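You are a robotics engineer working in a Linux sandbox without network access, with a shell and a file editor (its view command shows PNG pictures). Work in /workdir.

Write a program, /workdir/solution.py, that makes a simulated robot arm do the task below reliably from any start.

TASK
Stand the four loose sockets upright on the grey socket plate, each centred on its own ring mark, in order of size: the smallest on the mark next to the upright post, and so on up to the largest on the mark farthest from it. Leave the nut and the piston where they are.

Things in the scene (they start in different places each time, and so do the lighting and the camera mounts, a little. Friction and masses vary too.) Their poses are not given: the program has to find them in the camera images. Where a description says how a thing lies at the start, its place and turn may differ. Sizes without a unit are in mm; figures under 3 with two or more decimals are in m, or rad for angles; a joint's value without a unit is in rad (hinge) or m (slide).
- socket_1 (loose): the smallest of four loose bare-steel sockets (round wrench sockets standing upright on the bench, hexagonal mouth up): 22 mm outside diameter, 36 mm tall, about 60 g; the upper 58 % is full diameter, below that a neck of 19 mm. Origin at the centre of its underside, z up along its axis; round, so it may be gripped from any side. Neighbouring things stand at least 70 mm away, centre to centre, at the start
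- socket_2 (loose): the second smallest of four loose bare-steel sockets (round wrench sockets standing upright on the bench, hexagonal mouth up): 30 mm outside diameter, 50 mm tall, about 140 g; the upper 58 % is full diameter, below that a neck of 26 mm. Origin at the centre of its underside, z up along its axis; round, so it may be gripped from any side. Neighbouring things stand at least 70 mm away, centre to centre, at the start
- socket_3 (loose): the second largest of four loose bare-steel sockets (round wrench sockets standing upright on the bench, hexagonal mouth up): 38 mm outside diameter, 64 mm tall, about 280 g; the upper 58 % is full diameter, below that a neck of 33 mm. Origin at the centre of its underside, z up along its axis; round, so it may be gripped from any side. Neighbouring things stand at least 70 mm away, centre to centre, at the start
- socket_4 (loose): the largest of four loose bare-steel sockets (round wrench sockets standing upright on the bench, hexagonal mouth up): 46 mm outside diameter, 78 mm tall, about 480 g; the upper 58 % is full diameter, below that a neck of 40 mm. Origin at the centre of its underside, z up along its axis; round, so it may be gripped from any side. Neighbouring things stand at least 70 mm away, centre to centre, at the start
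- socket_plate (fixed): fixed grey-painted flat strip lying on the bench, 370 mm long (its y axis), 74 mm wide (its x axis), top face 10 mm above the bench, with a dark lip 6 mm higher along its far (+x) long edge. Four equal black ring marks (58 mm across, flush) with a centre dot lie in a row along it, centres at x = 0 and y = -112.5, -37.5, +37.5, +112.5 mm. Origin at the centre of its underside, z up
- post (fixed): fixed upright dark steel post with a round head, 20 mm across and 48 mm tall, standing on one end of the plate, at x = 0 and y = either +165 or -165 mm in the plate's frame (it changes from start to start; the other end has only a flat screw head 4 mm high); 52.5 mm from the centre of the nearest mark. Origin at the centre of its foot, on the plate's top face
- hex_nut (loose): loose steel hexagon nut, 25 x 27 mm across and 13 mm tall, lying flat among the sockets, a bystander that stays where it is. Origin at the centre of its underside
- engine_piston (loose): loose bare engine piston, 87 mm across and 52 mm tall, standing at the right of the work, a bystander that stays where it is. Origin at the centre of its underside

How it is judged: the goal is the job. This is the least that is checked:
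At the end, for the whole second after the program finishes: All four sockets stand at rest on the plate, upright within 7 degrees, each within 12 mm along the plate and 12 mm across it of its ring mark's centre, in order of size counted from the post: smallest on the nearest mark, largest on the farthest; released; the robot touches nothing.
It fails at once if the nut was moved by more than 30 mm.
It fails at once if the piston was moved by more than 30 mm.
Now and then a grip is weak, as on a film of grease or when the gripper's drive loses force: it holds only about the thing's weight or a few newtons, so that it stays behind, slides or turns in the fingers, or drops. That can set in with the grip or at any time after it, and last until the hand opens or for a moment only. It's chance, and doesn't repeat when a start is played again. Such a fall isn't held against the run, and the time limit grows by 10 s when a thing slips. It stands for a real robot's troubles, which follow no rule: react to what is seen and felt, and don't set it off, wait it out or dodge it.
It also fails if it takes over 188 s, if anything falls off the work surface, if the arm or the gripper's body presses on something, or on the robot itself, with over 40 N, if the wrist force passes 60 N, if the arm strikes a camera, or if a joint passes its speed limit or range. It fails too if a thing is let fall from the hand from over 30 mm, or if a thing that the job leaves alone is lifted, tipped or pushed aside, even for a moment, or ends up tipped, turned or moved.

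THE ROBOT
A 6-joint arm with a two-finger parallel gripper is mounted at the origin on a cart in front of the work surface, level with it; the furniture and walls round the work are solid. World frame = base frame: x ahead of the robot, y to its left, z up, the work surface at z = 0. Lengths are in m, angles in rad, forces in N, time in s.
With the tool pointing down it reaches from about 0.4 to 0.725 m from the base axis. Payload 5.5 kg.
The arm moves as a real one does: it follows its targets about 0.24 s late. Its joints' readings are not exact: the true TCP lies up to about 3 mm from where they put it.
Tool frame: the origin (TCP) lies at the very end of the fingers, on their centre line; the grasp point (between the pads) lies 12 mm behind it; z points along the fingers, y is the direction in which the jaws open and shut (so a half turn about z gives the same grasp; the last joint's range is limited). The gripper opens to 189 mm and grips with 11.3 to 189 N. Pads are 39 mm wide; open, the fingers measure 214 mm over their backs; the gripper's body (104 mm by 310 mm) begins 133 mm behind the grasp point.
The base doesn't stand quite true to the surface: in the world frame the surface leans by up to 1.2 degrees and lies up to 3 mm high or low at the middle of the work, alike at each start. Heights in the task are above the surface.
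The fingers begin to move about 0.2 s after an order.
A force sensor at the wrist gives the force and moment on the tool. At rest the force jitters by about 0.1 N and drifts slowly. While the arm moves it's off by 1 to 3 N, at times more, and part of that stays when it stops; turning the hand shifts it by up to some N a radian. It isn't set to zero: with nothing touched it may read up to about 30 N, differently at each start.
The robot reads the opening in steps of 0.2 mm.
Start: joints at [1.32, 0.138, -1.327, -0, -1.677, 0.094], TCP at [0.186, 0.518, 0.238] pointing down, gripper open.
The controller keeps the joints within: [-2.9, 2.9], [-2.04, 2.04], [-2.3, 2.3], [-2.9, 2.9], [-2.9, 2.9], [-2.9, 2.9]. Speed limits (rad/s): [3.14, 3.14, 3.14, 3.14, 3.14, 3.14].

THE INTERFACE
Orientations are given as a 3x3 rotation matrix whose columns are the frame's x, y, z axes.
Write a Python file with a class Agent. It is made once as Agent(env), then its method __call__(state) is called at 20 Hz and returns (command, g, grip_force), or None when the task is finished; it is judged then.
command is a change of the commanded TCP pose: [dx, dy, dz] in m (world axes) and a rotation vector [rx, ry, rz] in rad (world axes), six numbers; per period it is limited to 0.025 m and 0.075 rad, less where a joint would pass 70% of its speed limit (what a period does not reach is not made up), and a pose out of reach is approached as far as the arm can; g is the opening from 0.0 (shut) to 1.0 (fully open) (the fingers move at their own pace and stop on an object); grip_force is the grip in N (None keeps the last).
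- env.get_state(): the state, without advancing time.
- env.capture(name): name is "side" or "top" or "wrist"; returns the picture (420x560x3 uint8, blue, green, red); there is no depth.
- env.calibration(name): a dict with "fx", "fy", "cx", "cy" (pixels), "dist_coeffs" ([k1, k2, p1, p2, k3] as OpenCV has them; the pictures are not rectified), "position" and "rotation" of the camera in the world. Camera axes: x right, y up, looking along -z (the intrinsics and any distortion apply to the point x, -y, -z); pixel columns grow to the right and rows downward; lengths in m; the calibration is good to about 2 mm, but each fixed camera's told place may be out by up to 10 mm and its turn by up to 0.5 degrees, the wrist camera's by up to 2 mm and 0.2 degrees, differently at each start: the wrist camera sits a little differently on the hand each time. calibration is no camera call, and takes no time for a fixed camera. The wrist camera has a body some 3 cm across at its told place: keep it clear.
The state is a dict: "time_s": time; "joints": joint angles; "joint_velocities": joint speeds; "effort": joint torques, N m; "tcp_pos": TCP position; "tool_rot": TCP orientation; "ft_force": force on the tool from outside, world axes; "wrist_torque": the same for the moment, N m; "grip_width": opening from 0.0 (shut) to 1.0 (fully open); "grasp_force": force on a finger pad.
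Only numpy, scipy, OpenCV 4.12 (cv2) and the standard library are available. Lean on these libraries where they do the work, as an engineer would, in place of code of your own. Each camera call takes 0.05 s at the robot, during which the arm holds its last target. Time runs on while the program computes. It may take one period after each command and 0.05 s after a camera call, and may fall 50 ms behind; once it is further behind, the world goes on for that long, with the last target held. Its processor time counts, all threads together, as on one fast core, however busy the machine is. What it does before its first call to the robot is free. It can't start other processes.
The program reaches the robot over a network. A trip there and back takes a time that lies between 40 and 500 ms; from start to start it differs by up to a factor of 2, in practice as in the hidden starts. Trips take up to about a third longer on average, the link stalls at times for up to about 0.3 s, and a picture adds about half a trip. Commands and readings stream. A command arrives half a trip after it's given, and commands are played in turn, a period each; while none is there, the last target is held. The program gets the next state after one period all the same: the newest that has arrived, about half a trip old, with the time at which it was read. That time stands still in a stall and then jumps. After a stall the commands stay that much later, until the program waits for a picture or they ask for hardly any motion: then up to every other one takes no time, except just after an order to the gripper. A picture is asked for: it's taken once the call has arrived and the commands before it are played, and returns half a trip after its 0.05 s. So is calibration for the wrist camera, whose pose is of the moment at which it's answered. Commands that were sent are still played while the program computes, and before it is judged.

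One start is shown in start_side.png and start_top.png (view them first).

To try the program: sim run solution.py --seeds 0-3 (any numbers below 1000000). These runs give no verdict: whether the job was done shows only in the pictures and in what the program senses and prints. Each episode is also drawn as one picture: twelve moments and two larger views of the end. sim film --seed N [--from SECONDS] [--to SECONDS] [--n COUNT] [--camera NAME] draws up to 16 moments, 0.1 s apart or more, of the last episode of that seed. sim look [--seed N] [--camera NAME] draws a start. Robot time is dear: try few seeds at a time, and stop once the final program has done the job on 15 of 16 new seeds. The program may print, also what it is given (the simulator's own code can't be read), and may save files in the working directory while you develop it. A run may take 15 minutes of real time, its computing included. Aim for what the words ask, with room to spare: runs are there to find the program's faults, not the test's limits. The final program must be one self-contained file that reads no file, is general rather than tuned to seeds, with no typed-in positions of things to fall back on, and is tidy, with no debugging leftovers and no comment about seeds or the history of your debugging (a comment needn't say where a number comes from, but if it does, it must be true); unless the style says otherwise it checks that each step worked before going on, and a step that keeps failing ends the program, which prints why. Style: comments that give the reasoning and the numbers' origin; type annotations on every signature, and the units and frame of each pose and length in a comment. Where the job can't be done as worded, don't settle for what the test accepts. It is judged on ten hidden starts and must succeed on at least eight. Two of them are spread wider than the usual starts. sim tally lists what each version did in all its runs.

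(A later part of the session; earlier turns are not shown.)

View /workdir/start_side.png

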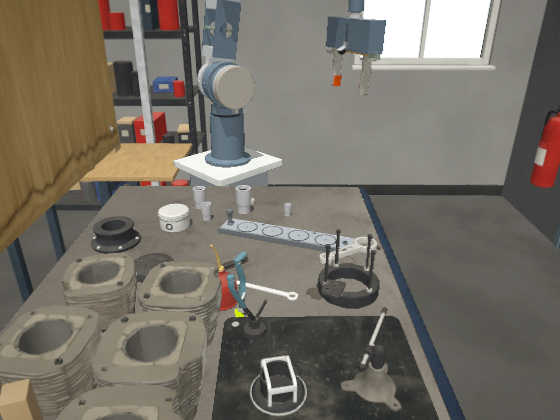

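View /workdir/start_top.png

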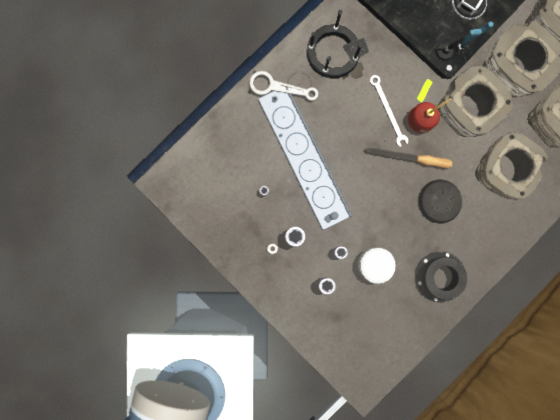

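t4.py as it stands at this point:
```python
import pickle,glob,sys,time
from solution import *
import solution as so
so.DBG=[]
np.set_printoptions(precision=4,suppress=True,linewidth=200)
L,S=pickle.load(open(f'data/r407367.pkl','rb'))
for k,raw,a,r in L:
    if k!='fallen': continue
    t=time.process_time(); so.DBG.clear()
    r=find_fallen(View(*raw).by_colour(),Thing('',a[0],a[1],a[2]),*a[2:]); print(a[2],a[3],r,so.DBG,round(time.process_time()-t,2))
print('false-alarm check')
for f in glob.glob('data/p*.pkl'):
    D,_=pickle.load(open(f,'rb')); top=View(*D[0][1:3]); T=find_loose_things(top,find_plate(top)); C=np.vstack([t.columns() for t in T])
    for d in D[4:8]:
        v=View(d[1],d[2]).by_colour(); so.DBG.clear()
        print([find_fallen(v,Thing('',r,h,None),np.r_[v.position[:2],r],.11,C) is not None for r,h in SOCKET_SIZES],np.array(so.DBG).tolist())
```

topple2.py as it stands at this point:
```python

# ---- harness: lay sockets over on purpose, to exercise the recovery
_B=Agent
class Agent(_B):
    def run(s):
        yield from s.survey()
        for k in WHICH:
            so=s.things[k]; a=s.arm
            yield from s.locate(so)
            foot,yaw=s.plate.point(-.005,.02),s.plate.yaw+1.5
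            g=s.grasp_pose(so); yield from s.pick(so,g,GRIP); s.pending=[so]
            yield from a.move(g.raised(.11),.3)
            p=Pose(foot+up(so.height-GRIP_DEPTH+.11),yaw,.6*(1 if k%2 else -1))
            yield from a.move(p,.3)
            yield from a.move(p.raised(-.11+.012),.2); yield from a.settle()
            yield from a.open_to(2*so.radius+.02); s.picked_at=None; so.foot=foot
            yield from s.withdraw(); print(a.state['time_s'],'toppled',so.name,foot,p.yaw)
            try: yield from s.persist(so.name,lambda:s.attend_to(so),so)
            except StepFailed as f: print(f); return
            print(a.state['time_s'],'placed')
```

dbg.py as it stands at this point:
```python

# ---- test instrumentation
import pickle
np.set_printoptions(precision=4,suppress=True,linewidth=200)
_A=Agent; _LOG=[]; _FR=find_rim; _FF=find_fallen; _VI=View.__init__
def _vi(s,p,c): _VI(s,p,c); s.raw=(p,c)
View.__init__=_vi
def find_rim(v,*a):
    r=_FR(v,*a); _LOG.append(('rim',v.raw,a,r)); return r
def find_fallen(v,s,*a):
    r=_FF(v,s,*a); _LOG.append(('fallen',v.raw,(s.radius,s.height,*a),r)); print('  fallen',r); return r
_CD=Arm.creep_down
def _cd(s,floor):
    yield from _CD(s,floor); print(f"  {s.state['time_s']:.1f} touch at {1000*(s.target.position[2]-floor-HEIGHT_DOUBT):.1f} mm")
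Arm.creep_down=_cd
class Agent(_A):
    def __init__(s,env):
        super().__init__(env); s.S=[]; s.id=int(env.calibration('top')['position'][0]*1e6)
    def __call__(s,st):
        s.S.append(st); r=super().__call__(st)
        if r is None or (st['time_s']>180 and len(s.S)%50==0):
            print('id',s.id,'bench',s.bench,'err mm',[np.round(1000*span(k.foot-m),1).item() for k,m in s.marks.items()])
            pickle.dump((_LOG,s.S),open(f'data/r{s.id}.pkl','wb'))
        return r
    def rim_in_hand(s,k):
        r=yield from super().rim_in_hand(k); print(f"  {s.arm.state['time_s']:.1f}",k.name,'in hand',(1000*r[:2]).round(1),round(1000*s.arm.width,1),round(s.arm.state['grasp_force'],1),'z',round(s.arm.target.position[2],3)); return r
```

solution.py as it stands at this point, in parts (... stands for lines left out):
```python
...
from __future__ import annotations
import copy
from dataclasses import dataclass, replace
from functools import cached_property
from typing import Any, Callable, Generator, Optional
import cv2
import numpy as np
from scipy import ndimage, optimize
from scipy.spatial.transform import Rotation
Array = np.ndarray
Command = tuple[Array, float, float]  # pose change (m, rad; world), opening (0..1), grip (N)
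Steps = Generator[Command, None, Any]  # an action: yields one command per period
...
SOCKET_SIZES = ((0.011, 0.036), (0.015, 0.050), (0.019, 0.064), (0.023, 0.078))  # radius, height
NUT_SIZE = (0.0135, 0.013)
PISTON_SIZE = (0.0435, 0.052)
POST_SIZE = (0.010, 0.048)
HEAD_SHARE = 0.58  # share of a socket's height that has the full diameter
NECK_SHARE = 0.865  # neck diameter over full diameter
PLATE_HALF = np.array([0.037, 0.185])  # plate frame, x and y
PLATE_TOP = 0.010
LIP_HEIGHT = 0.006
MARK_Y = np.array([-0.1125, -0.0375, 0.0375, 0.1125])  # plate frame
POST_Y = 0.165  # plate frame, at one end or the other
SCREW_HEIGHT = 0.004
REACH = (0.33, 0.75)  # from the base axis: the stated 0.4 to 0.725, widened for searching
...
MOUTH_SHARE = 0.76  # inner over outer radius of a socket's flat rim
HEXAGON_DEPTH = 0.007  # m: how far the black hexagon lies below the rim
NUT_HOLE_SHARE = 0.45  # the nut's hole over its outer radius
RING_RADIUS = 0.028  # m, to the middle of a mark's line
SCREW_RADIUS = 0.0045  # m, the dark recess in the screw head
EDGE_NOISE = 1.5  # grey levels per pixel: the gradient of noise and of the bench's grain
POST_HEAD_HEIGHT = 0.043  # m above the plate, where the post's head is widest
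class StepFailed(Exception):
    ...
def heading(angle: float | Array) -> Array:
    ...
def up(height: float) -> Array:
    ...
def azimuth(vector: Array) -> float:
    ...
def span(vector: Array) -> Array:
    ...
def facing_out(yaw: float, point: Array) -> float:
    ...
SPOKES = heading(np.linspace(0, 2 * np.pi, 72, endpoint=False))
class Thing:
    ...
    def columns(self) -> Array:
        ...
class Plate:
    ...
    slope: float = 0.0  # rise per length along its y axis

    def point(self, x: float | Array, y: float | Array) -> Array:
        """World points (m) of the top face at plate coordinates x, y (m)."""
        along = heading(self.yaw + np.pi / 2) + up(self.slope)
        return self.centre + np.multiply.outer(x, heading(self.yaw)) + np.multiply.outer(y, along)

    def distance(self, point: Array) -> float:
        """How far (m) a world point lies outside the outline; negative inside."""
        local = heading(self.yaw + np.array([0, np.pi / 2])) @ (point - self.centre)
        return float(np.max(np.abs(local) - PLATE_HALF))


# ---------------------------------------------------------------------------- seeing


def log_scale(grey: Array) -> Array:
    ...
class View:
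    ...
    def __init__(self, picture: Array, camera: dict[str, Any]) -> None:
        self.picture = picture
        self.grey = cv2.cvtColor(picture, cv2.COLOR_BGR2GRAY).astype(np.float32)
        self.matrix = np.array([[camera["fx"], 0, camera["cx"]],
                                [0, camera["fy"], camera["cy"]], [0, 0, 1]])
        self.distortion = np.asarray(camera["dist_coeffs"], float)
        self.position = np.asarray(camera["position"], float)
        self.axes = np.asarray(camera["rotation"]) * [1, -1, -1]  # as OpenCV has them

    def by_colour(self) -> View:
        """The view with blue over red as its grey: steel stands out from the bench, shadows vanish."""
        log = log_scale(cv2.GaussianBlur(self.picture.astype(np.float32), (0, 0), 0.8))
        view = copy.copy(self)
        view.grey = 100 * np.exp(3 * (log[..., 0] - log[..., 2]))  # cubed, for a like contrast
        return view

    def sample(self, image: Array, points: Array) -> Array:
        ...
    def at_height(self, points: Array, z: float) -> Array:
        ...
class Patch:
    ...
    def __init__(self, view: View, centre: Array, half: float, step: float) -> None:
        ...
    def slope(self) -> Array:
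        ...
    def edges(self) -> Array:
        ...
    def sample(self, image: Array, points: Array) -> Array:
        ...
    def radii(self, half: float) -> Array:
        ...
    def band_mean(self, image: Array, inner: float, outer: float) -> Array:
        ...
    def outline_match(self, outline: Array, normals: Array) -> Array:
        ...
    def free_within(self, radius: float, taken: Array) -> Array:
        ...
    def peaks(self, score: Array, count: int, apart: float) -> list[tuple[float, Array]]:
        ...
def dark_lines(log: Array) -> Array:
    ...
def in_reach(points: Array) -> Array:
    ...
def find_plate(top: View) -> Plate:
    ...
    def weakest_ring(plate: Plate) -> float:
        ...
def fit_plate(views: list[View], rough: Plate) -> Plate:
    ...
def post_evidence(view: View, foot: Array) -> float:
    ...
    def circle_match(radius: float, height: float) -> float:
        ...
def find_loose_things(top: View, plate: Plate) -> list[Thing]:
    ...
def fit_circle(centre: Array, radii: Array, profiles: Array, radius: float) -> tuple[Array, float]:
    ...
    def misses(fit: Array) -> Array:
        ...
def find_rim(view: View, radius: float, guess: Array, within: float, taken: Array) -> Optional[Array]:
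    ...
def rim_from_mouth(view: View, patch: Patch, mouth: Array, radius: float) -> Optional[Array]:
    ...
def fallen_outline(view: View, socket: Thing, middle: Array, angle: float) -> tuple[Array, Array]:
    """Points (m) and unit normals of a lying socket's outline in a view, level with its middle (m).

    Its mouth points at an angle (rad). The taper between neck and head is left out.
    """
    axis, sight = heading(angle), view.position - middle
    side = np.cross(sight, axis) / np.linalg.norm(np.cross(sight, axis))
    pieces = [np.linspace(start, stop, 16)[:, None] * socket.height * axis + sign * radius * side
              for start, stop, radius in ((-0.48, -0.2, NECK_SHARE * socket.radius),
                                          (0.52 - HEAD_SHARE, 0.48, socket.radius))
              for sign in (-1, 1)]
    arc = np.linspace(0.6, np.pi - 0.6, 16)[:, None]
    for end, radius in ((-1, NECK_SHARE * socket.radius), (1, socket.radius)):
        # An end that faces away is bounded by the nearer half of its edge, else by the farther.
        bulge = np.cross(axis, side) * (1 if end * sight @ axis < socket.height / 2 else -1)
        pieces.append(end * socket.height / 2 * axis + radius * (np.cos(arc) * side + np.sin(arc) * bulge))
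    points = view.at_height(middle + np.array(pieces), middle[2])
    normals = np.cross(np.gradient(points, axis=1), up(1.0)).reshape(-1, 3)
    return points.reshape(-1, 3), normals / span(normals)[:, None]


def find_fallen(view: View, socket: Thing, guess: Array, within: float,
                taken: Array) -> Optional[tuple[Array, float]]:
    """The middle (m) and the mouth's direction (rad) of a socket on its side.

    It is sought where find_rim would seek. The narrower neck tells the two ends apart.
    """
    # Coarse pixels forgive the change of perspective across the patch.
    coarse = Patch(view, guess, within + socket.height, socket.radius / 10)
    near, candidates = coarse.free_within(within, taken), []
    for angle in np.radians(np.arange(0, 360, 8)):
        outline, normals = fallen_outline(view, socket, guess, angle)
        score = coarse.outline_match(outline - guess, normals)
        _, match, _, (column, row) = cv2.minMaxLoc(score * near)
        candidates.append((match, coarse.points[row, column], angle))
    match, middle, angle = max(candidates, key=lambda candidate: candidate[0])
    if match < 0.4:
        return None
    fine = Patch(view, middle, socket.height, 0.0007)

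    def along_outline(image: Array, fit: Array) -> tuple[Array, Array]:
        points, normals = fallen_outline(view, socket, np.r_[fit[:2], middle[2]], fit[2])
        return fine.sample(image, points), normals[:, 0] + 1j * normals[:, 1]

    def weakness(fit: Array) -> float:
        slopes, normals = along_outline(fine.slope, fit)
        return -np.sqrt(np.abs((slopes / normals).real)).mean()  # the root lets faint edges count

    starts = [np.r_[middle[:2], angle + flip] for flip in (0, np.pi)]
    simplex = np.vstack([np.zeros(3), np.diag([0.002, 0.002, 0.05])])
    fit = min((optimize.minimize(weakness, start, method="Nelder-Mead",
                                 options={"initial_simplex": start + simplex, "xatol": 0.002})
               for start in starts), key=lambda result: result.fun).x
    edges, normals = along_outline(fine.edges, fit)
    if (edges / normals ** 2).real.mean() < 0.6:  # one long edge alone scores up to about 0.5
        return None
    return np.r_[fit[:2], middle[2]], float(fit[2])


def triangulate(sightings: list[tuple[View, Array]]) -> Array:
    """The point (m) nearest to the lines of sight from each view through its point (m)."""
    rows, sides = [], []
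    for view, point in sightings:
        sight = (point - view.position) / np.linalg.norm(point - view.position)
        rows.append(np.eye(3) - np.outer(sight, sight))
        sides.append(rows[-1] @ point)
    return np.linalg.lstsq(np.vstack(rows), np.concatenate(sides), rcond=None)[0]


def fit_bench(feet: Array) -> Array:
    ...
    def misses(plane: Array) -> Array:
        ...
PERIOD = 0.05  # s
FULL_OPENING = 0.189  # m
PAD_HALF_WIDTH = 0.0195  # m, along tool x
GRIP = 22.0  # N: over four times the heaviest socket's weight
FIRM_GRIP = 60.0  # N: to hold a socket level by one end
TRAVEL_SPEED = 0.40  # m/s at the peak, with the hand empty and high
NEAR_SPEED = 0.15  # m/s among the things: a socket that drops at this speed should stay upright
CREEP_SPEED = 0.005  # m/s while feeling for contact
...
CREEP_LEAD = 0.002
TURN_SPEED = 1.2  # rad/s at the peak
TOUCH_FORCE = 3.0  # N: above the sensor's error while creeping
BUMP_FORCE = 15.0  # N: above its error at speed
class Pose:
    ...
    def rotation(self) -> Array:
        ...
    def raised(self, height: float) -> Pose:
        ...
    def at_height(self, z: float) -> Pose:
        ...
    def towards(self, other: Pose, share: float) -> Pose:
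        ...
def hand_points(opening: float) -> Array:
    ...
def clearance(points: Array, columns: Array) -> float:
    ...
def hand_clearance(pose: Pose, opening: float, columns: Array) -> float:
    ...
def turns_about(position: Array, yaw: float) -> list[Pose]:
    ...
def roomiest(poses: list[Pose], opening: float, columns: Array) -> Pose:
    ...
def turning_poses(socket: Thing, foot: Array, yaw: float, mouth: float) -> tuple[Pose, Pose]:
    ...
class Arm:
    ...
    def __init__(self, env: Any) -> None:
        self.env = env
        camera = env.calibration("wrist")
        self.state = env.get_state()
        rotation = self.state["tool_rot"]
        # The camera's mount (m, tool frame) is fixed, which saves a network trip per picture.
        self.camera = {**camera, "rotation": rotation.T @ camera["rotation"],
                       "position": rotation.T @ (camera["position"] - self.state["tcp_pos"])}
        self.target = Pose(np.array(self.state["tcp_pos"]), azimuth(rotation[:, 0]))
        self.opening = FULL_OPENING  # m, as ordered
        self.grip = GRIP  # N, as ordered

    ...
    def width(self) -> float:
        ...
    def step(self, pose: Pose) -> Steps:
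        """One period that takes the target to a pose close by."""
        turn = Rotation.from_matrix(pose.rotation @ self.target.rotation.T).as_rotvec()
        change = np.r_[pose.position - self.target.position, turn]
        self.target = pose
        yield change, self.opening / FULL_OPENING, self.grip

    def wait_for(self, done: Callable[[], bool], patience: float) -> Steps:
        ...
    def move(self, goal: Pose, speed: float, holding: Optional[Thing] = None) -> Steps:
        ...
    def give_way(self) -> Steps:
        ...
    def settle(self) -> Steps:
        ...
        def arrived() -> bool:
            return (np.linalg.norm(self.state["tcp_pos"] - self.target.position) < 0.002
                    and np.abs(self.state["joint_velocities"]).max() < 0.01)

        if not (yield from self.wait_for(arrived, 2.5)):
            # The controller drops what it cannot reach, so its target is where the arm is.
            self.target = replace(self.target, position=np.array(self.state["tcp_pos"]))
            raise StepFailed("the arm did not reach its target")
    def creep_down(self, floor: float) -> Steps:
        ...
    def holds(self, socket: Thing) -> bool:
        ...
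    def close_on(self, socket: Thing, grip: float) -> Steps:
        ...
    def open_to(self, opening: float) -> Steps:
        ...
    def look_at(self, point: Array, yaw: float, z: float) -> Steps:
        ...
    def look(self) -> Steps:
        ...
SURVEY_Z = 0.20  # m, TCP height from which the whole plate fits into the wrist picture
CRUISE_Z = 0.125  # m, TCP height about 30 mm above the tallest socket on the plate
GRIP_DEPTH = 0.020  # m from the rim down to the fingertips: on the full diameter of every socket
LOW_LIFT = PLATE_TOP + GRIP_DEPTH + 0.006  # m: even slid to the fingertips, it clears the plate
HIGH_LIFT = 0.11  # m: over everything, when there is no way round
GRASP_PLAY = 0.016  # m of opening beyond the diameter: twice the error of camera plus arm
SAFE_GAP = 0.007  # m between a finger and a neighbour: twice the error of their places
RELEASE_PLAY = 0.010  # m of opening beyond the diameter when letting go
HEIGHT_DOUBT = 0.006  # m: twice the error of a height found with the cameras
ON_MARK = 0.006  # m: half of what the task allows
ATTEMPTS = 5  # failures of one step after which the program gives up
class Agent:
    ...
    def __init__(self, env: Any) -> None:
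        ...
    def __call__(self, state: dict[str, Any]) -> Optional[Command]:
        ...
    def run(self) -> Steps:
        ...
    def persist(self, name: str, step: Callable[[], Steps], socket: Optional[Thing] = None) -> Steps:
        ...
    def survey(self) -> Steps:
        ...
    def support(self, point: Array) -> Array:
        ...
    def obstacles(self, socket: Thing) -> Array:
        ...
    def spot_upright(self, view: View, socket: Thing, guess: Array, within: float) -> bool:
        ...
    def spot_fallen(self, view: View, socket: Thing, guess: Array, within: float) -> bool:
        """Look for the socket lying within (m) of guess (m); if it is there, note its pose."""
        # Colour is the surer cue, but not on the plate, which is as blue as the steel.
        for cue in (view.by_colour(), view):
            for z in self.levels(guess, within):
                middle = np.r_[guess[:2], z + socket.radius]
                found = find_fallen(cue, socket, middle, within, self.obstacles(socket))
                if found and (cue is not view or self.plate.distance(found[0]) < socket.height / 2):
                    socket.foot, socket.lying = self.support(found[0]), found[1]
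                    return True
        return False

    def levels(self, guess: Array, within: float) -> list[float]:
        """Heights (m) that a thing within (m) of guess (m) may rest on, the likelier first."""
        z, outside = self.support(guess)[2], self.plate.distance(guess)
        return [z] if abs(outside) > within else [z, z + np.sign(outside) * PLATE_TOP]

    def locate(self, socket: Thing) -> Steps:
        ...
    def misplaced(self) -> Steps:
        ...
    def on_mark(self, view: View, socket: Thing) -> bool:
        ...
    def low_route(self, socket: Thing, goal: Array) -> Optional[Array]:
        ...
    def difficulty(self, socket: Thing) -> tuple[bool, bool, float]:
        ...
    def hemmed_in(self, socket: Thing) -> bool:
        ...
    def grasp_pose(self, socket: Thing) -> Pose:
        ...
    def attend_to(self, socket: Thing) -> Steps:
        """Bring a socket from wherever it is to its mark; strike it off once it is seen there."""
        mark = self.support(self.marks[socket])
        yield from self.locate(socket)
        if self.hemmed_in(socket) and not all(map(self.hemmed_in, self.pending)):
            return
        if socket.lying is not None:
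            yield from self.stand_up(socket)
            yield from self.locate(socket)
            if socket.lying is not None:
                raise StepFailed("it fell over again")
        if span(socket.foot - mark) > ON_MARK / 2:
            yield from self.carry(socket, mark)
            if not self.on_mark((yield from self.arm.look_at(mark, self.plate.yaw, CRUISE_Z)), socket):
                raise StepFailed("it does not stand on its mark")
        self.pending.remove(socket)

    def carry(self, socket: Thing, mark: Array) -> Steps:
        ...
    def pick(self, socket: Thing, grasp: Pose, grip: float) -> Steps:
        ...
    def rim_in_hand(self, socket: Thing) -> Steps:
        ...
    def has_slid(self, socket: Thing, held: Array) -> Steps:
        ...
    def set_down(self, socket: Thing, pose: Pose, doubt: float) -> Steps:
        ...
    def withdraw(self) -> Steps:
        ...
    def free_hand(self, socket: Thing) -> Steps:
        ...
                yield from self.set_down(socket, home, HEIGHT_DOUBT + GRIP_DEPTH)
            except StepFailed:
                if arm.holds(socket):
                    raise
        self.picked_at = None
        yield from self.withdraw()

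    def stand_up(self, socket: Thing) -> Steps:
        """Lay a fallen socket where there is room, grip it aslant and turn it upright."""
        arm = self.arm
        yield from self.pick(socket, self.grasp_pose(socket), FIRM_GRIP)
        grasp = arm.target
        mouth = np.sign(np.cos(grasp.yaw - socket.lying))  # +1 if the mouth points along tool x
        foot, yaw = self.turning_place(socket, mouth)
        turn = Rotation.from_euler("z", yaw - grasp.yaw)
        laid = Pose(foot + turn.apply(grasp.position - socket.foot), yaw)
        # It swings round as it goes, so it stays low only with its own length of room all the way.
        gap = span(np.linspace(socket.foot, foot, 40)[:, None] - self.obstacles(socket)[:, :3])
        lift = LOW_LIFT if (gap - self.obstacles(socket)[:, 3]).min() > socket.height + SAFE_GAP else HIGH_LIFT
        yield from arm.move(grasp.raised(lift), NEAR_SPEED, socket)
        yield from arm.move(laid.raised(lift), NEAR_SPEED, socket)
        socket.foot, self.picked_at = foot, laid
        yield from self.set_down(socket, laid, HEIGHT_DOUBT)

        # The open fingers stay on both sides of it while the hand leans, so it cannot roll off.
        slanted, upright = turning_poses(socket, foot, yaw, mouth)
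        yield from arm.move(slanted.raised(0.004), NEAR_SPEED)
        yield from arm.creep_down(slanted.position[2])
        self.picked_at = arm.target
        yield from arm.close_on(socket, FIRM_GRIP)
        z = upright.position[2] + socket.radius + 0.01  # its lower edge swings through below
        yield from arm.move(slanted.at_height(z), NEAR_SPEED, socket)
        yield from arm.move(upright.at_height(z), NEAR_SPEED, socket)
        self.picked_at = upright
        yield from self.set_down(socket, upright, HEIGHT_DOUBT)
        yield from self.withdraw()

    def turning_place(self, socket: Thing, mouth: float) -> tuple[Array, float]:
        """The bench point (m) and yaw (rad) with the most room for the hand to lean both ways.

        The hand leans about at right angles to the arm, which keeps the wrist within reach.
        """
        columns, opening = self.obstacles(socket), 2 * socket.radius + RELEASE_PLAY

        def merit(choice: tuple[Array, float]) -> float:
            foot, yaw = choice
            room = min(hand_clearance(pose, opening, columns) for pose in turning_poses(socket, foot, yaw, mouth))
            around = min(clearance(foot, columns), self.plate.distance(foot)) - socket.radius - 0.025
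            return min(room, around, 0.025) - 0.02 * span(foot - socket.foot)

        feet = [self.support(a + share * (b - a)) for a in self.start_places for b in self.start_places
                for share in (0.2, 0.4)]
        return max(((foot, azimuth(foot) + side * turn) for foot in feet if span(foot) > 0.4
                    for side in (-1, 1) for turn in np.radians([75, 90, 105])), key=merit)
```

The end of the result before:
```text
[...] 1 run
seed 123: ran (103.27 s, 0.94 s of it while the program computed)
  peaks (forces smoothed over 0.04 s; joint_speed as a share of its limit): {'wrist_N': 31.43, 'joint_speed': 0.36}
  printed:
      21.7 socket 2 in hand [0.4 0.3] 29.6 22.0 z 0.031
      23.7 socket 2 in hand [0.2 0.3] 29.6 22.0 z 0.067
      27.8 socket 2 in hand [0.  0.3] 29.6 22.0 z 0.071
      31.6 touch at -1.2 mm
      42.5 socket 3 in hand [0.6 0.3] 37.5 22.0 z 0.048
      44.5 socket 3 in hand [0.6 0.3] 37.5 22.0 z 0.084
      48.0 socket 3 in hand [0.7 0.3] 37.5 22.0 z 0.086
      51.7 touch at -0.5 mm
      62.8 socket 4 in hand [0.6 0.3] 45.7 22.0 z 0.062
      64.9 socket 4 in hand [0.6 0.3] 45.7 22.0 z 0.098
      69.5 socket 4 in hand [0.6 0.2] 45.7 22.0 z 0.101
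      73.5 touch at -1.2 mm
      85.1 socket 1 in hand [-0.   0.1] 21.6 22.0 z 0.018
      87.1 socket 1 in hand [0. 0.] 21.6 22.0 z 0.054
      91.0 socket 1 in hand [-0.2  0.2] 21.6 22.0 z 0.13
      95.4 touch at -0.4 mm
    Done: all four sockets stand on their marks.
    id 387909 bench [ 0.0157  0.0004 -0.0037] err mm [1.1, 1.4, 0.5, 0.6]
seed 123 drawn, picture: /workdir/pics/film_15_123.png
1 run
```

```bash
cd /workdir; python3 - <<'E'
s=open('solution.py').read()
def rep(a,b):
    global s
    assert a in s,a
    s=s.replace(a,b)
rep('''        turn = Rotation.from_matrix(pose.rotation @ self.target.rotation.T).as_rotvec()
''','''        turn = Rotation.from_matrix(pose.rotation @ self.rotation.T).as_rotvec()
        turn /= max(1.0, np.linalg.norm(turn) / (TURN_SPEED * PERIOD))
        self.rotation = Rotation.from_rotvec(turn).as_matrix() @ self.rotation
''')
rep('''        self.opening = FULL_OPENING  # m, as ordered''','''        self.rotation = np.array(rotation)  # the tool's axes, as ordered so far
        self.opening = FULL_OPENING  # m, as ordered''')
rep('''            raise StepFailed("the arm did not reach''','''            self.rotation = np.array(self.state["tool_rot"])
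            raise StepFailed("the arm did not reach''')
rep("for foot in feet if span(foot) > 0.4\n","for foot in feet\n")
rep("return min(room, around, 0.025) - 0.02","return min(room, around, 0.025, span(foot) - 0.40, 0.59 - span(foot)) - 0.02")
rep("which keeps the wrist within reach.","which keeps the wrist within reach\n        at 0.40 to 0.59 m from the base.")
open('solution.py','w').write(s)
E
sed -i 's/s.plate.point(-.005,.02),s.plate.yaw+1.5/s.plate.point(.01,.02),s.plate.yaw+1.0/; s/\.6\*(1 if k%2 else -1)/.6/' topple2.py
(cat solution.py dbg.py topple2.py; echo "WHICH=[0,3]") > test2.py; sim run test2.py --seeds 110 | uniq -c
```

```text
      1 seed 110: stopped at 188.01 s: out of time (188.01 s, 53.76 s of it while the program computed)
      1   peaks (forces smoothed over 0.04 s; joint_speed as a share of its limit): {'wrist_N': 4.6, 'joint_speed': 0.55}
      1   printed:
      1     24.5333 toppled socket 1 [ 0.6276 -0.2934  0.0163] 0.11380144229409817
      3       fallen None
      1       fallen (array([ 0.6038, -0.2952,  0.0173]), 3.2665847302493813)
      4       fallen None
      1       fallen (array([ 0.6017, -0.2958,  0.0177]), 0.042101599028275136)
      5       fallen None
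      1       fallen (array([ 0.6036, -0.3099,  0.0285]), 3.301166784530251)
      4       fallen None
      1       fallen (array([ 0.605 , -0.2938,  0.0163]), 3.288884094538645)
     11       fallen None
      1       fallen (array([ 0.8353, -0.151 ,  0.0307]), 2.3035835752821425)
      4       fallen None
      1       fallen (array([ 0.7861, -0.1779,  0.0194]), 5.387037310522931)
      1       fallen (array([ 0.7848, -0.176 ,  0.0294]), 5.4258878336032055)
     11       fallen None
      1       fallen (array([ 0.492 , -0.4159,  0.0229]), 5.320890763035628)
      6       fallen None
      1     92.2 s, socket 1: socket 1 is nowhere to be seen.
      3       fallen None
      1       fallen (array([ 0.6036, -0.2952,  0.0173]), 3.26931165615098)
      5       fallen None
      1       fallen (array([ 0.6018, -0.3113,  0.0277]), 3.2516472419477145)
      4       fallen None
      1       fallen (array([ 0.6007, -0.3107,  0.0185]), 3.290054326023857)
      4       fallen None
      1       fallen (array([ 0.605 , -0.2938,  0.0163]), 3.2888432230053604)
     10       fallen None
      1       fallen (array([ 0.8381, -0.1499,  0.0207]), 2.2942684279848926)
      4       fallen None
      1       fallen (array([ 0.7869, -0.1772,  0.0194]), 5.463463037826449)
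     12       fallen None
      1       fallen (array([ 0.4918, -0.4156,  0.0229]), 5.325659851864234)
      6       fallen None
      1     159.4 s, socket 1: socket 1 is nowhere to be seen.
      3       fallen None
      1       fallen (array([ 0.6039, -0.2952,  0.0173]), 3.2642235656817737)
      5       fallen None
      1       fallen (array([ 0.6018, -0.3112,  0.0277]), 3.263428839827006)
      8       fallen None
      1       fallen (array([ 0.6049, -0.2938,  0.0163]), 3.2911828436492314)
      2       fallen None
      1     id 379460 bench [ 0.0176  0.0028 -0.0039] err mm [114.7, 342.7, 297.5, 235.5]
      4       fallen None
      1 seed 110 drawn, picture: /workdir/pics/film_16_110.png
      1 1 run
```

```bash
cd /workdir; python3 - <<'E'
import pickle
from solution import *
L,S=pickle.load(open('/workdir/data/r379460.pkl','rb'))
T=[];seen=set()
for k,raw,a,r in L:
    if k=='fallen' and id(raw[0]) not in seen: seen.add(id(raw[0])); T.append(raw)
c=np.array([.603,-.3,.027])
cv2.imwrite('m.png',np.vstack([np.hstack([np.clip(Patch(f(View(*r)),c,.05,.0003).grey,0,255).astype('u1') for r in T[:5]]) for f in (lambda v:v,View.by_colour)]))
E
```

View /workdir/m.png

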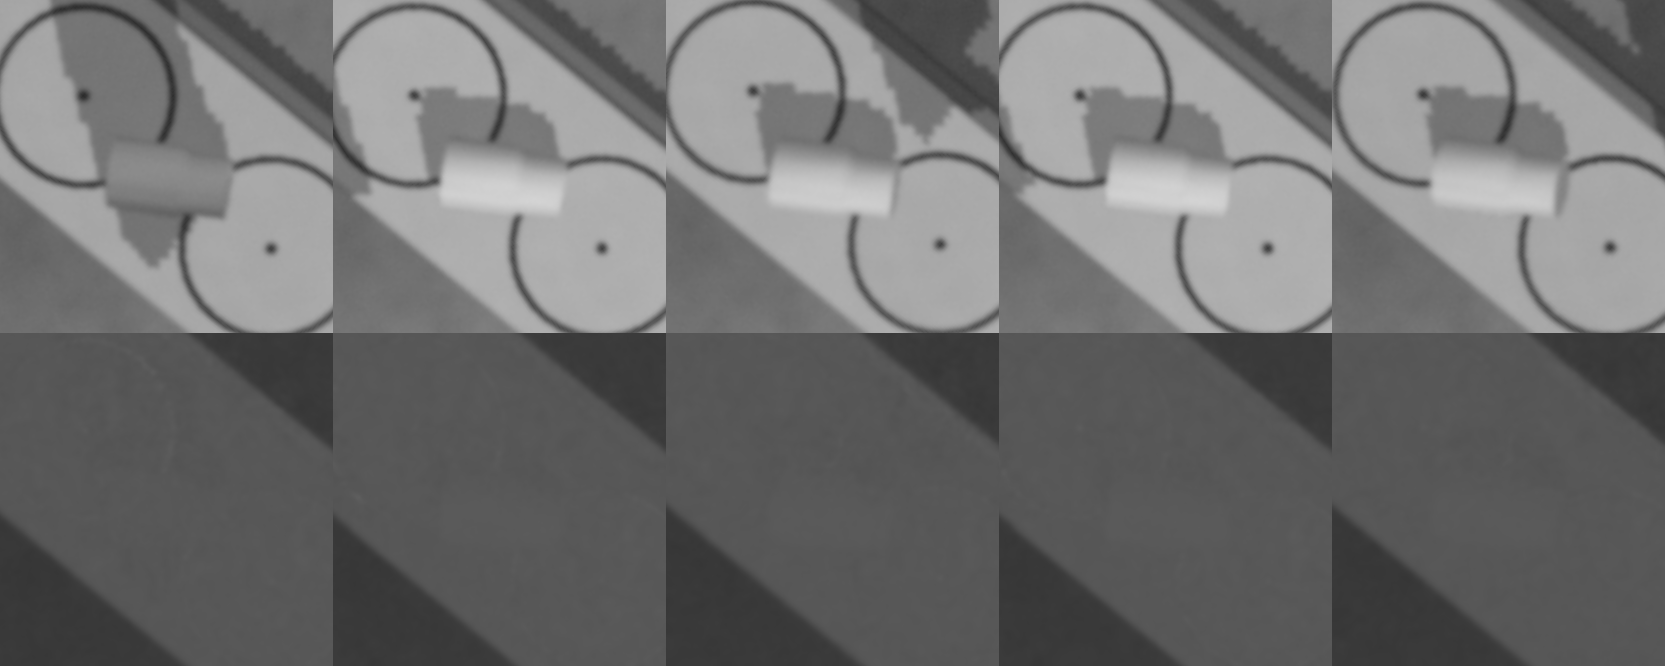

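```bash
cd /workdir; python3 - <<'E'
s=open('solution.py').read()
def rep(a,b):
    global s
    assert a in s,a
    s=s.replace(a,b)
def between(a,b,new):
    global s
    i=s.index(a); j=s.index(b,i); s=s[:i]+new+s[j:]
between("def find_fallen","def triangulate",'''def fit_fallen(view: View, socket: Thing, middle: Array, angle: float) -> tuple[float, Array, float]:
    """Refine a lying socket's middle (m) and mouth direction (rad); returns the match (0..1) too."""
    patch = Patch(view, middle, socket.height, 0.0007)

    def mismatch(fit: Array) -> float:
        points, normals = fallen_outline(view, socket, np.r_[fit[:2], middle[2]], fit[2])
        # An outline point counts where the edge is aligned with it and is at its steepest there.
        slopes = np.abs([patch.sample(patch.slope, points + step * normals) for step in (0, -0.001, 0.001)])
        aligned = (patch.sample(patch.edges, points) / (normals[:, 0] + 1j * normals[:, 1]) ** 2).real
        return -np.mean(aligned * slopes[0] / (slopes.max(axis=0) + 1e-6))

    start = np.r_[middle[:2], angle]
    simplex = start + np.vstack([np.zeros(3), np.diag([0.0015, 0.0015, 0.05])])
    fit = optimize.minimize(mismatch, start, method="Nelder-Mead",
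                            options={"initial_simplex": simplex, "xatol": 0.005, "fatol": 0.005})
    return -fit.fun, np.r_[fit.x[:2], middle[2]], float(fit.x[2])


def find_fallen(view: View, socket: Thing, guess: Array, within: float,
                taken: Array) -> tuple[float, Array, float]:
    """The best match of a socket on its side, as fit_fallen gives it.

    It is sought where find_rim would seek. The narrower neck tells the two ends apart.
    """
    # Coarse pixels forgive the change of perspective across the patch.
    patch = Patch(view, guess, within + socket.height, socket.radius / 9)
    angles, scores = np.radians(np.arange(0, 360, 8)), []
    for angle in angles:
        outline, normals = fallen_outline(view, socket, guess, angle)
        scores.append(patch.outline_match(outline - guess, normals))
    fits = []
    for _, middle in patch.peaks(np.max(scores, axis=0) * patch.free_within(within, taken), 3, 0.005):
        angle = angles[np.argmax([patch.sample(score, middle[None]) for score in scores])]
        fits += [fit_fallen(view, socket, middle, angle + flip) for flip in (0, np.pi)]
    return max(fits, key=lambda fit: fit[0])


''')
between("        # Colour is the surer cue","    def levels",'''        best, best_match = None, 0.47  # a long straight edge alone matches up to about 0.4
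        for z in self.levels(guess, within):
            # Colour is the surer cue, but not on the plate, which is as blue as the steel.
            on_plate = z > self.bench @ [*guess[:2], 1] + PLATE_TOP / 2
            match, middle, angle = find_fallen(view if on_plate else view.by_colour(), socket,
                                               np.r_[guess[:2], z + socket.radius], within,
                                               self.obstacles(socket))
            if match > best_match and (self.plate.distance(middle) < 0.01 if on_plate else in_reach(middle)):
                best, best_match = (self.support(middle), angle), match
        if best:
            socket.foot, socket.lying = best
        return best is not None

''')
open('solution.py','w').write(s)
E
cat > t4.py <<'E'
import pickle,glob,sys,time
from solution import *
np.set_printoptions(precision=4,suppress=True,linewidth=200)
for f,n in (('379460',19),('407367',6),('408633',14)):
  L,S=pickle.load(open(f'data/r{f}.pkl','rb'));seen=set();print(f)
  for k,raw,a,r in L:
    if k!='fallen' or id(raw[0]) in seen or len(seen)>=n: continue
    seen.add(id(raw[0]));t=time.process_time();z=a[2][:2]@[.018,.002]-.0045+a[0]
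    R=[find_fallen(v,Thing('',a[0],a[1],a[2]),np.r_[a[2][:2],z+dz],*a[3:]) for v,dz in((View(*raw).by_colour(),0),(View(*raw),.01))]
    print(a[2][:2],a[3],*[f"| {r[0]:.2f} {r[1][:2]} {r[2]%6.283:.2f}" for r in R],round(time.process_time()-t,2))
E
python3 t4.py
```

```text
379460
[ 0.6276 -0.2934] 0.11 | 0.32 [ 0.5931 -0.2475] 0.74 | 0.48 [ 0.6044 -0.2946] 3.26 1.14
[ 0.6038 -0.2952] 0.01 | 0.30 [ 0.6222 -0.2509] 0.64 | 0.55 [ 0.6041 -0.2968] 0.02 0.34
[ 0.6593 -0.3321] 0.11 | 0.33 [ 0.61   -0.3646] 3.89 | 0.57 [ 0.6044 -0.2967] 0.03 1.1
[ 0.6017 -0.2958] 0.01 | 0.08 [ 0.6039 -0.2961] 3.26 | 0.51 [ 0.6036 -0.2934] 0.27 0.36
[ 0.698  -0.3005] 0.11 | 0.43 [ 0.7685 -0.2575] 1.36 | 0.57 [ 0.6036 -0.3102] 3.19 1.15
[ 0.6036 -0.3099] 0.01 | 0.05 [ 0.6105 -0.3044] 1.81 | 0.54 [ 0.604  -0.2967] 0.04 0.35
[ 0.5895 -0.389 ] 0.11 | 0.41 [ 0.4868 -0.4269] 5.42 | 0.60 [ 0.6045 -0.2963] 3.29 1.77
[ 0.605  -0.2938] 0.01 | 0.31 [ 0.6194 -0.2532] 3.89 | 0.55 [ 0.604  -0.2968] 0.03 0.61
[ 0.6095 -0.192 ] 0.11 | 0.44 [ 0.7156 -0.1734] 3.88 | 0.59 [ 0.6752 -0.2657] 2.21 1.75
[ 0.501  -0.2806] 0.11 | 0.44 [ 0.4616 -0.3803] 0.62 | 0.58 [ 0.5514 -0.3507] 2.20 1.59
[ 0.8064 -0.212 ] 0.11 | 0.55 [ 0.8212 -0.1308] 5.41 | 0.55 [ 0.7546 -0.2201] 4.48 1.76
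[ 0.8353 -0.151 ] 0.01 | 0.42 [ 0.8409 -0.1439] 5.24 | 0.36 [ 0.8281 -0.1416] 5.53 0.43
[ 0.7179 -0.1035] 0.11 | 0.49 [ 0.8126 -0.155 ] 2.26 | 0.59 [ 0.7686 -0.186 ] 2.22 1.75
[ 0.4811 -0.4776] 0.11 | 0.46 [ 0.4971 -0.4292] 0.73 | 0.52 [ 0.4931 -0.424 ] 0.73 1.48
[ 0.5209 -0.0836] 0.11 | 0.25 [0.5117 0.0218] 1.86 | 0.38 [ 0.5295 -0.0089] 1.35 1.29
[ 0.4125 -0.1721] 0.11 | 0.32 [ 0.4951 -0.244 ] 2.22 | 0.35 [ 0.4962 -0.2454] 2.22 1.14
[ 0.3926 -0.3691] 0.11 | 0.49 [ 0.4585 -0.3945] 5.44 | 0.60 [ 0.492  -0.4159] 5.33 1.15
[ 0.492  -0.4159] 0.01 | 0.44 [ 0.4856 -0.4277] 5.43 | 0.51 [ 0.4936 -0.4223] 0.73 0.37
[0.6294 0.0049] 0.11 | 0.57 [0.6159 0.0757] 2.30 | 0.40 [0.5968 0.1032] 2.42 1.15
407367
[ 0.505 -0.169] 0.11 | 0.94 [ 0.4956 -0.1181] 1.78 | 0.46 [ 0.4973 -0.1168] 1.78 0.58
[ 0.4955 -0.1176] 0.01 | 0.93 [ 0.4959 -0.1173] 1.78 | 0.55 [ 0.4984 -0.1153] 1.77 0.46
[ 0.331 -0.371] 0.11 | 0.94 [ 0.3442 -0.3354] 1.27 | 0.65 [ 0.3444 -0.3378] 4.42 0.76
[ 0.3443 -0.3353] 0.01 | 0.93 [ 0.3445 -0.3354] 1.26 | 0.58 [ 0.3457 -0.3359] 4.43 0.33
[ 0.5676 -0.0404] 0.11 | 0.90 [ 0.5873 -0.0802] 5.17 | 0.68 [ 0.5863 -0.0788] 2.04 0.45
[ 0.5875 -0.0805] 0.01 | 0.94 [ 0.5878 -0.0807] 5.17 | 0.50 [ 0.5858 -0.0803] 2.09 0.3
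408633
[ 0.4677 -0.2722] 0.11 | 0.90 [ 0.4886 -0.2217] 1.12 | 0.69 [ 0.5427 -0.3525] 2.28 0.44
[ 0.4886 -0.2218] 0.01 | 0.90 [ 0.4884 -0.222 ] 1.12 | 0.62 [ 0.4867 -0.2222] 1.10 0.31
[ 0.4677 -0.2722] 0.11 | 0.33 [ 0.5244 -0.1978] 3.51 | 0.64 [ 0.5105 -0.3702] 2.30 0.53
[ 0.5111 -0.3722] 0.01 | 0.17 [ 0.5131 -0.379 ] 5.46 | 0.35 [ 0.5105 -0.3787] 5.48 0.32
[ 0.4582 -0.3058] 0.11 | 0.43 [ 0.4322 -0.4031] 3.92 | 0.44 [ 0.4346 -0.4012] 0.67 0.75
[ 0.5918 -0.2949] 0.11 | 0.34 [ 0.6225 -0.3058] 0.77 | 0.36 [ 0.5334 -0.2042] 3.73 0.81
[ 0.6558 -0.3185] 0.11 | 0.36 [ 0.7012 -0.2225] 5.40 | 0.41 [ 0.5986 -0.2272] 0.79 0.58
[ 0.5634 -0.2134] 0.11 | 0.42 [ 0.6635 -0.2002] 0.66 | 0.50 [ 0.6297 -0.2888] 5.46 0.57
[ 0.6095 -0.3136] 0.01 | 0.32 [ 0.6151 -0.3127] 3.80 | 0.44 [ 0.6088 -0.3091] 0.78 0.35
[ 0.5506 -0.4109] 0.11 | 0.41 [ 0.4487 -0.4441] 5.48 | 0.47 [ 0.4725 -0.3358] 0.73 0.55
[ 0.4582 -0.3058] 0.11 | 0.44 [ 0.4324 -0.4029] 3.92 | 0.43 [ 0.4347 -0.4011] 0.67 0.55
[ 0.7609 -0.2261] 0.11 | 0.43 [ 0.6705 -0.1993] 0.66 | 0.57 [ 0.7895 -0.3252] 2.24 0.72
[ 0.6685 -0.1209] 0.11 | 0.36 [ 0.7465 -0.0537] 2.28 | 0.51 [ 0.6944 -0.2273] 2.26 0.89
[ 0.4709 -0.1082] 0.11 | 0.20 [ 0.4264 -0.1601] 0.87 | 0.27 [ 0.5222 -0.1895] 5.41 0.52
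```

```bash
cd /workdir; python3 - <<'E'
s=open('solution.py').read()
def rep(a,b):
    global s
    assert a in s,a
    s=s.replace(a,b)
def between(a,b,new):
    global s
    i=s.index(a); j=s.index(b,i); s=s[:i]+new+s[j:]
rep('''    arc = np.linspace(0.6''','''    if view.shaded:  # a round body's shading runs along it; a flat shadow of that shape has none
        pieces += [np.linspace(-0.4, 0.4, 16)[:, None] * socket.height * axis + share * socket.radius * side
                   for share in (-0.6, -0.3, 0.0, 0.3, 0.6)]
    arc = np.linspace(0.6''')
rep("        self.picture = picture\n","        self.picture = picture\n        self.shaded = True  # whether grey shows light and shade\n")
rep("        view = copy.copy(self)\n","        view = copy.copy(self)\n        view.shaded = False\n")
rep('''                taken: Array) -> tuple[float, Array, float]:''','''                taken: Array, plate: Optional[Plate]) -> tuple[float, Array, float]:''')
rep("It is sought where find_rim would seek. The narrower neck tells the two ends apart.","It is sought where find_rim would seek, and only on the plate if one is given. The narrower\n    neck tells the two ends apart.")
rep('''    fits = []
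    for _, middle in patch.peaks(np.max(scores, axis=0) * patch.free_within(within, taken), 3, 0.005):''','''    allowed = plate.distance(patch.points) < 0 if plate else in_reach(patch.points)
    allowed &= patch.free_within(within, taken)
    fits = [(0.0, guess, 0.0)]
    for match, middle in patch.peaks(np.max(scores, axis=0) * allowed, 2, 0.005):
        if match < 0.4:
            break''')
rep('''    def distance(self, point: Array) -> float:
        """How far (m) a world point lies outside the outline; negative inside."""
        local = heading(self.yaw + np.array([0, np.pi / 2])) @ (point - self.centre)
        return float(np.max(np.abs(local) - PLATE_HALF))''','''    def distance(self, points: Array) -> Array:
        """How far (m) world points (..., 3; m) lie outside the outline; negative inside."""
        local = (points - self.centre) @ heading(self.yaw + np.array([0, np.pi / 2])).T
        return np.max(np.abs(local) - PLATE_HALF, axis=-1)''')
between("        best, best_match = None, 0.47","        if best:",'''        best, best_match = None, 0.55  # the plate's edges and corners match up to about 0.5
        for z in self.levels(guess, within):
            # Colour is the surer cue, but not on the plate, which is as blue as the steel.
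            on_plate = z > self.bench @ [*guess[:2], 1] + PLATE_TOP / 2
            cue, plate = (view, self.plate) if on_plate else (view.by_colour(), None)
            match, middle, angle = find_fallen(cue, socket, np.r_[guess[:2], z + socket.radius],
                                               within, self.obstacles(socket), plate)
            if match > best_match:
                best, best_match = (self.support(middle), angle), match
''')
rep('''        if socket.lying is not None:
            yield from self.stand_up(socket)
''','''        if socket.lying is not None and self.plate.distance(socket.foot) < socket.radius:
            # Only against the bench is its outline clear enough to tell mouth from neck.
            yield from self.lay_in_the_open(socket)
            yield from self.withdraw()
            yield from self.locate(socket)
        if socket.lying is not None:
            yield from self.lay_in_the_open(socket)
            yield from self.stand_up(socket)
''')
rep('''    def stand_up(self, socket: Thing) -> Steps:
        """Lay a fallen socket where there is room, grip it aslant and turn it upright."""''','''    def lay_in_the_open(self, socket: Thing) -> Steps:
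        """Lay a fallen socket on the bench where there is room to stand it up."""''')
rep("        socket.foot, self.picked_at = foot, laid\n","        socket.foot, socket.lying, self.picked_at = foot, socket.lying + yaw - grasp.yaw, laid\n")
rep('''        # The open fingers stay on both sides of it while the hand leans, so it cannot roll off.
        slanted, upright = turning_poses(socket, foot, yaw, mouth)
''','''    def stand_up(self, socket: Thing) -> Steps:
        """Grip the socket that lies between the open fingers aslant, and turn it upright."""
        arm = self.arm
        mouth = np.sign(np.cos(arm.target.yaw - socket.lying))
        slanted, upright = turning_poses(socket, socket.foot, arm.target.yaw, mouth)
        # The fingers stay on both sides of it while the hand leans, so it cannot roll off.
''')
open('solution.py','w').write(s)
E
cat > t4.py <<'E'
import pickle,glob,sys,time
from solution import *
np.set_printoptions(precision=4,suppress=True,linewidth=200)
for f,n in (('379460',19),('408633',14)):
  L,S=pickle.load(open(f'data/r{f}.pkl','rb'));seen=set();print(f)
  A,B={'379460':((.698,-.3005),(.5895,-.389)),'408633':((.6558,-.3185),(.5506,-.4109))}[f]
  yaw=azimuth(np.subtract(A,B))-np.pi/2; pl=Plate(np.r_[np.add(A,B)/2,.016]-.06*heading(yaw),yaw)
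  for k,raw,a,r in L:
    if k!='fallen' or id(raw[0]) in seen or len(seen)>=n: continue
    seen.add(id(raw[0]));t=time.process_time();z=a[2][:2]@[.018,.002]-.0045+a[0]
    R=[find_fallen(v,Thing('',a[0],a[1],a[2]),np.r_[a[2][:2],z+dz],*a[3:],p) for v,dz,p in((View(*raw).by_colour(),0,None),(View(*raw),.01,pl))]
    print(a[2][:2],a[3],*[f"| {r[0]:.2f} {r[1][:2]} {r[2]%6.283:.2f}" for r in R],round(time.process_time()-t,2))
E
python3 t4.py
```

```text
379460
[ 0.6276 -0.2934] 0.11 | 0.00 [ 0.6276 -0.2934] 0.00 | 0.43 [ 0.6044 -0.295 ] 3.25 1.52
[ 0.6038 -0.2952] 0.01 | 0.00 [ 0.6038 -0.2952] 0.00 | 0.52 [ 0.6042 -0.2964] 0.08 0.29
[ 0.6593 -0.3321] 0.11 | 0.00 [ 0.6593 -0.3321] 0.00 | 0.53 [ 0.6044 -0.2969] 0.04 1.55
[ 0.6017 -0.2958] 0.01 | 0.00 [ 0.6017 -0.2958] 0.00 | 0.52 [ 0.604  -0.2947] 0.16 0.28
[ 0.698  -0.3005] 0.11 | 0.00 [ 0.698  -0.3005] 0.00 | 0.50 [ 0.6042 -0.2953] 0.12 1.27
[ 0.6036 -0.3099] 0.01 | 0.00 [ 0.6036 -0.3099] 0.00 | 0.52 [ 0.604  -0.2966] 0.04 0.31
[ 0.5895 -0.389 ] 0.11 | 0.39 [ 0.4999 -0.4271] 0.73 | 0.61 [ 0.6045 -0.2963] 3.29 1.46
[ 0.605  -0.2938] 0.01 | 0.00 [ 0.605  -0.2938] 0.00 | 0.52 [ 0.6041 -0.2963] 0.06 0.27
[ 0.6095 -0.192 ] 0.11 | 0.44 [ 0.7156 -0.1734] 3.88 | 0.36 [ 0.6772 -0.2668] 2.31 1.37
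[ 0.501  -0.2806] 0.11 | 0.44 [ 0.4616 -0.3803] 0.62 | 0.37 [ 0.5563 -0.3552] 5.35 1.08
[ 0.8064 -0.212 ] 0.11 | 0.45 [ 0.7306 -0.1756] 5.35 | 0.29 [ 0.7135 -0.2525] 3.77 1.35
[ 0.8353 -0.151 ] 0.01 | 0.00 [ 0.8353 -0.151 ] 0.00 | 0.00 [ 0.8353 -0.151 ] 0.00 0.24
[ 0.7179 -0.1035] 0.11 | 0.40 [ 0.7401 -0.05  ] 5.57 | 0.46 [ 0.7319 -0.2115] 5.38 1.62
[ 0.4811 -0.4776] 0.11 | 0.46 [ 0.4971 -0.4292] 0.73 | 0.29 [ 0.4555 -0.4034] 2.16 1.27
[ 0.5209 -0.0836] 0.11 | 0.00 [ 0.5209 -0.0836] 0.00 | 0.00 [ 0.5209 -0.0836] 0.00 0.95
[ 0.4125 -0.1721] 0.11 | 0.00 [ 0.4125 -0.1721] 0.00 | 0.00 [ 0.4125 -0.1721] 0.00 1.05
[ 0.3926 -0.3691] 0.11 | 0.49 [ 0.4585 -0.3945] 5.44 | 0.49 [ 0.492  -0.4158] 5.33 1.27
[ 0.492  -0.4159] 0.01 | 0.00 [ 0.492  -0.4159] 0.00 | 0.00 [ 0.492  -0.4159] 0.00 0.21
[0.6294 0.0049] 0.11 | 0.57 [0.6159 0.0757] 2.30 | 0.00 [0.6294 0.0049] 0.00 1.18
408633
[ 0.4677 -0.2722] 0.11 | 0.90 [ 0.4886 -0.2217] 1.12 | 0.40 [ 0.5427 -0.3524] 2.28 0.44
[ 0.4886 -0.2218] 0.01 | 0.90 [ 0.4884 -0.222 ] 1.12 | 0.00 [ 0.4886 -0.2218] 0.00 0.17
[ 0.4677 -0.2722] 0.11 | 0.00 [ 0.4677 -0.2722] 0.00 | 0.30 [ 0.5652 -0.3236] 2.34 0.45
[ 0.5111 -0.3722] 0.01 | 0.00 [ 0.5111 -0.3722] 0.00 | 0.00 [ 0.5111 -0.3722] 0.00 0.16
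[ 0.4582 -0.3058] 0.11 | 0.43 [ 0.4322 -0.4031] 3.92 | 0.34 [ 0.5089 -0.4001] 5.50 0.48
[ 0.5918 -0.2949] 0.11 | 0.00 [ 0.5918 -0.2949] 0.00 | 0.00 [ 0.5918 -0.2949] 0.00 0.37
[ 0.6558 -0.3185] 0.11 | 0.36 [ 0.7012 -0.2225] 5.40 | 0.00 [ 0.6558 -0.3185] 0.00 0.42
[ 0.5634 -0.2134] 0.11 | 0.42 [ 0.6635 -0.2002] 0.66 | 0.49 [ 0.6095 -0.3102] 2.31 0.5
[ 0.6095 -0.3136] 0.01 | 0.00 [ 0.6095 -0.3136] 0.00 | 0.00 [ 0.6095 -0.3136] 0.00 0.15
[ 0.5506 -0.4109] 0.11 | 0.41 [ 0.4487 -0.4441] 5.48 | 0.29 [ 0.4944 -0.4188] 3.81 0.73
[ 0.4582 -0.3058] 0.11 | 0.44 [ 0.4324 -0.4029] 3.92 | 0.34 [ 0.5089 -0.3998] 5.53 0.7
[ 0.7609 -0.2261] 0.11 | 0.44 [ 0.7028 -0.2363] 3.80 | 0.29 [ 0.7026 -0.2369] 0.70 0.53
[ 0.6685 -0.1209] 0.11 | 0.36 [ 0.7465 -0.0537] 2.28 | 0.44 [ 0.6966 -0.2255] 5.44 0.54
[ 0.4709 -0.1082] 0.11 | 0.00 [ 0.4709 -0.1082] 0.00 | 0.00 [ 0.4709 -0.1082] 0.00 0.31
```

```bash
cd /workdir; python3 - <<'E'
s=open('solution.py').read()
def rep(a,b):
    global s
    assert a in s,a
    s=s.replace(a,b)
rep("None, 0.55  # the plate's edges and corners match up to about 0.5","None, 0.45  # on the plate, one flank may merge with its own shadow")
rep("            if match > best_match:\n","            if match > best_match and (on_plate or match > 0.6):\n")
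open('solution.py','w').write(s)
E
sed -i "s/; print('  fallen',r)/; r[0]>.45 and print('  fallen',r)/" dbg.py
(cat solution.py dbg.py topple2.py; echo "WHICH=[0,3]") > test2.py; sim run test2.py --seeds 110
```

```text
seed 110: ran (167.95 s, 5.18 s of it while the program computed)
  peaks (forces smoothed over 0.04 s; joint_speed as a share of its limit): {'wrist_N': 30.16, 'joint_speed': 0.55}
  printed:
    24.3833 toppled socket 1 [ 0.6276 -0.2934  0.0163] 0.11379112836711247
      fallen (np.float64(0.5111772882892538), array([ 0.6003, -0.2975,  0.0277]), -0.014269335723790072)
      fallen (np.float64(0.5452138245982548), array([ 0.5998, -0.2955,  0.0268]), 6.390304429102583)
      37.8 touch at -5.3 mm
      46.4 touch at -0.0 mm
      fallen (np.float64(0.8931458026281719), array([ 0.3981, -0.1935,  0.0136]), 3.992751788752669)
      fallen (np.float64(0.881035486625711), array([ 0.3981, -0.1935,  0.0136]), 3.982905525808075)
      66.5 touch at 0.5 mm
      71.2 touch at -5.7 mm
      77.4 touch at 1.9 mm
      87.4 socket 1 in hand [0.2 0.5] 21.6 22.0 z 0.019
      89.1 socket 1 in hand [0.2 0.5] 21.6 22.0 z 0.055
      93.3 socket 1 in hand [0.2 0.5] 21.6 22.0 z 0.056
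      96.3 touch at -0.3 mm
    99.75 placed
    111.0833 toppled socket 4 [ 0.6276 -0.2934  0.0163] 0.11379112836711247
      fallen (np.float64(0.9437153926033051), array([ 0.5471, -0.1193,  0.0292]), 3.245361099480845)
      fallen (np.float64(0.9428360889746905), array([ 0.547 , -0.119 ,  0.0284]), 3.245215314946144)
      134.4 touch at 1.2 mm
      139.3 touch at -5.7 mm
      146.0 touch at 1.0 mm
      154.6 socket 4 in hand [0.3 0.4] 45.7 22.0 z 0.062
      156.3 socket 4 in hand [0.3 0.4] 45.7 22.0 z 0.098
      159.9 socket 4 in hand [0.4 0.4] 45.7 22.0 z 0.102
      163.3 touch at -1.1 mm
    166.4083 placed
    id 379460 bench [ 0.0172  0.0026 -0.0037] err mm [0.8, 342.7, 297.5, 0.8]
seed 110 drawn, picture: /workdir/pics/film_17_110.png
1 run
```

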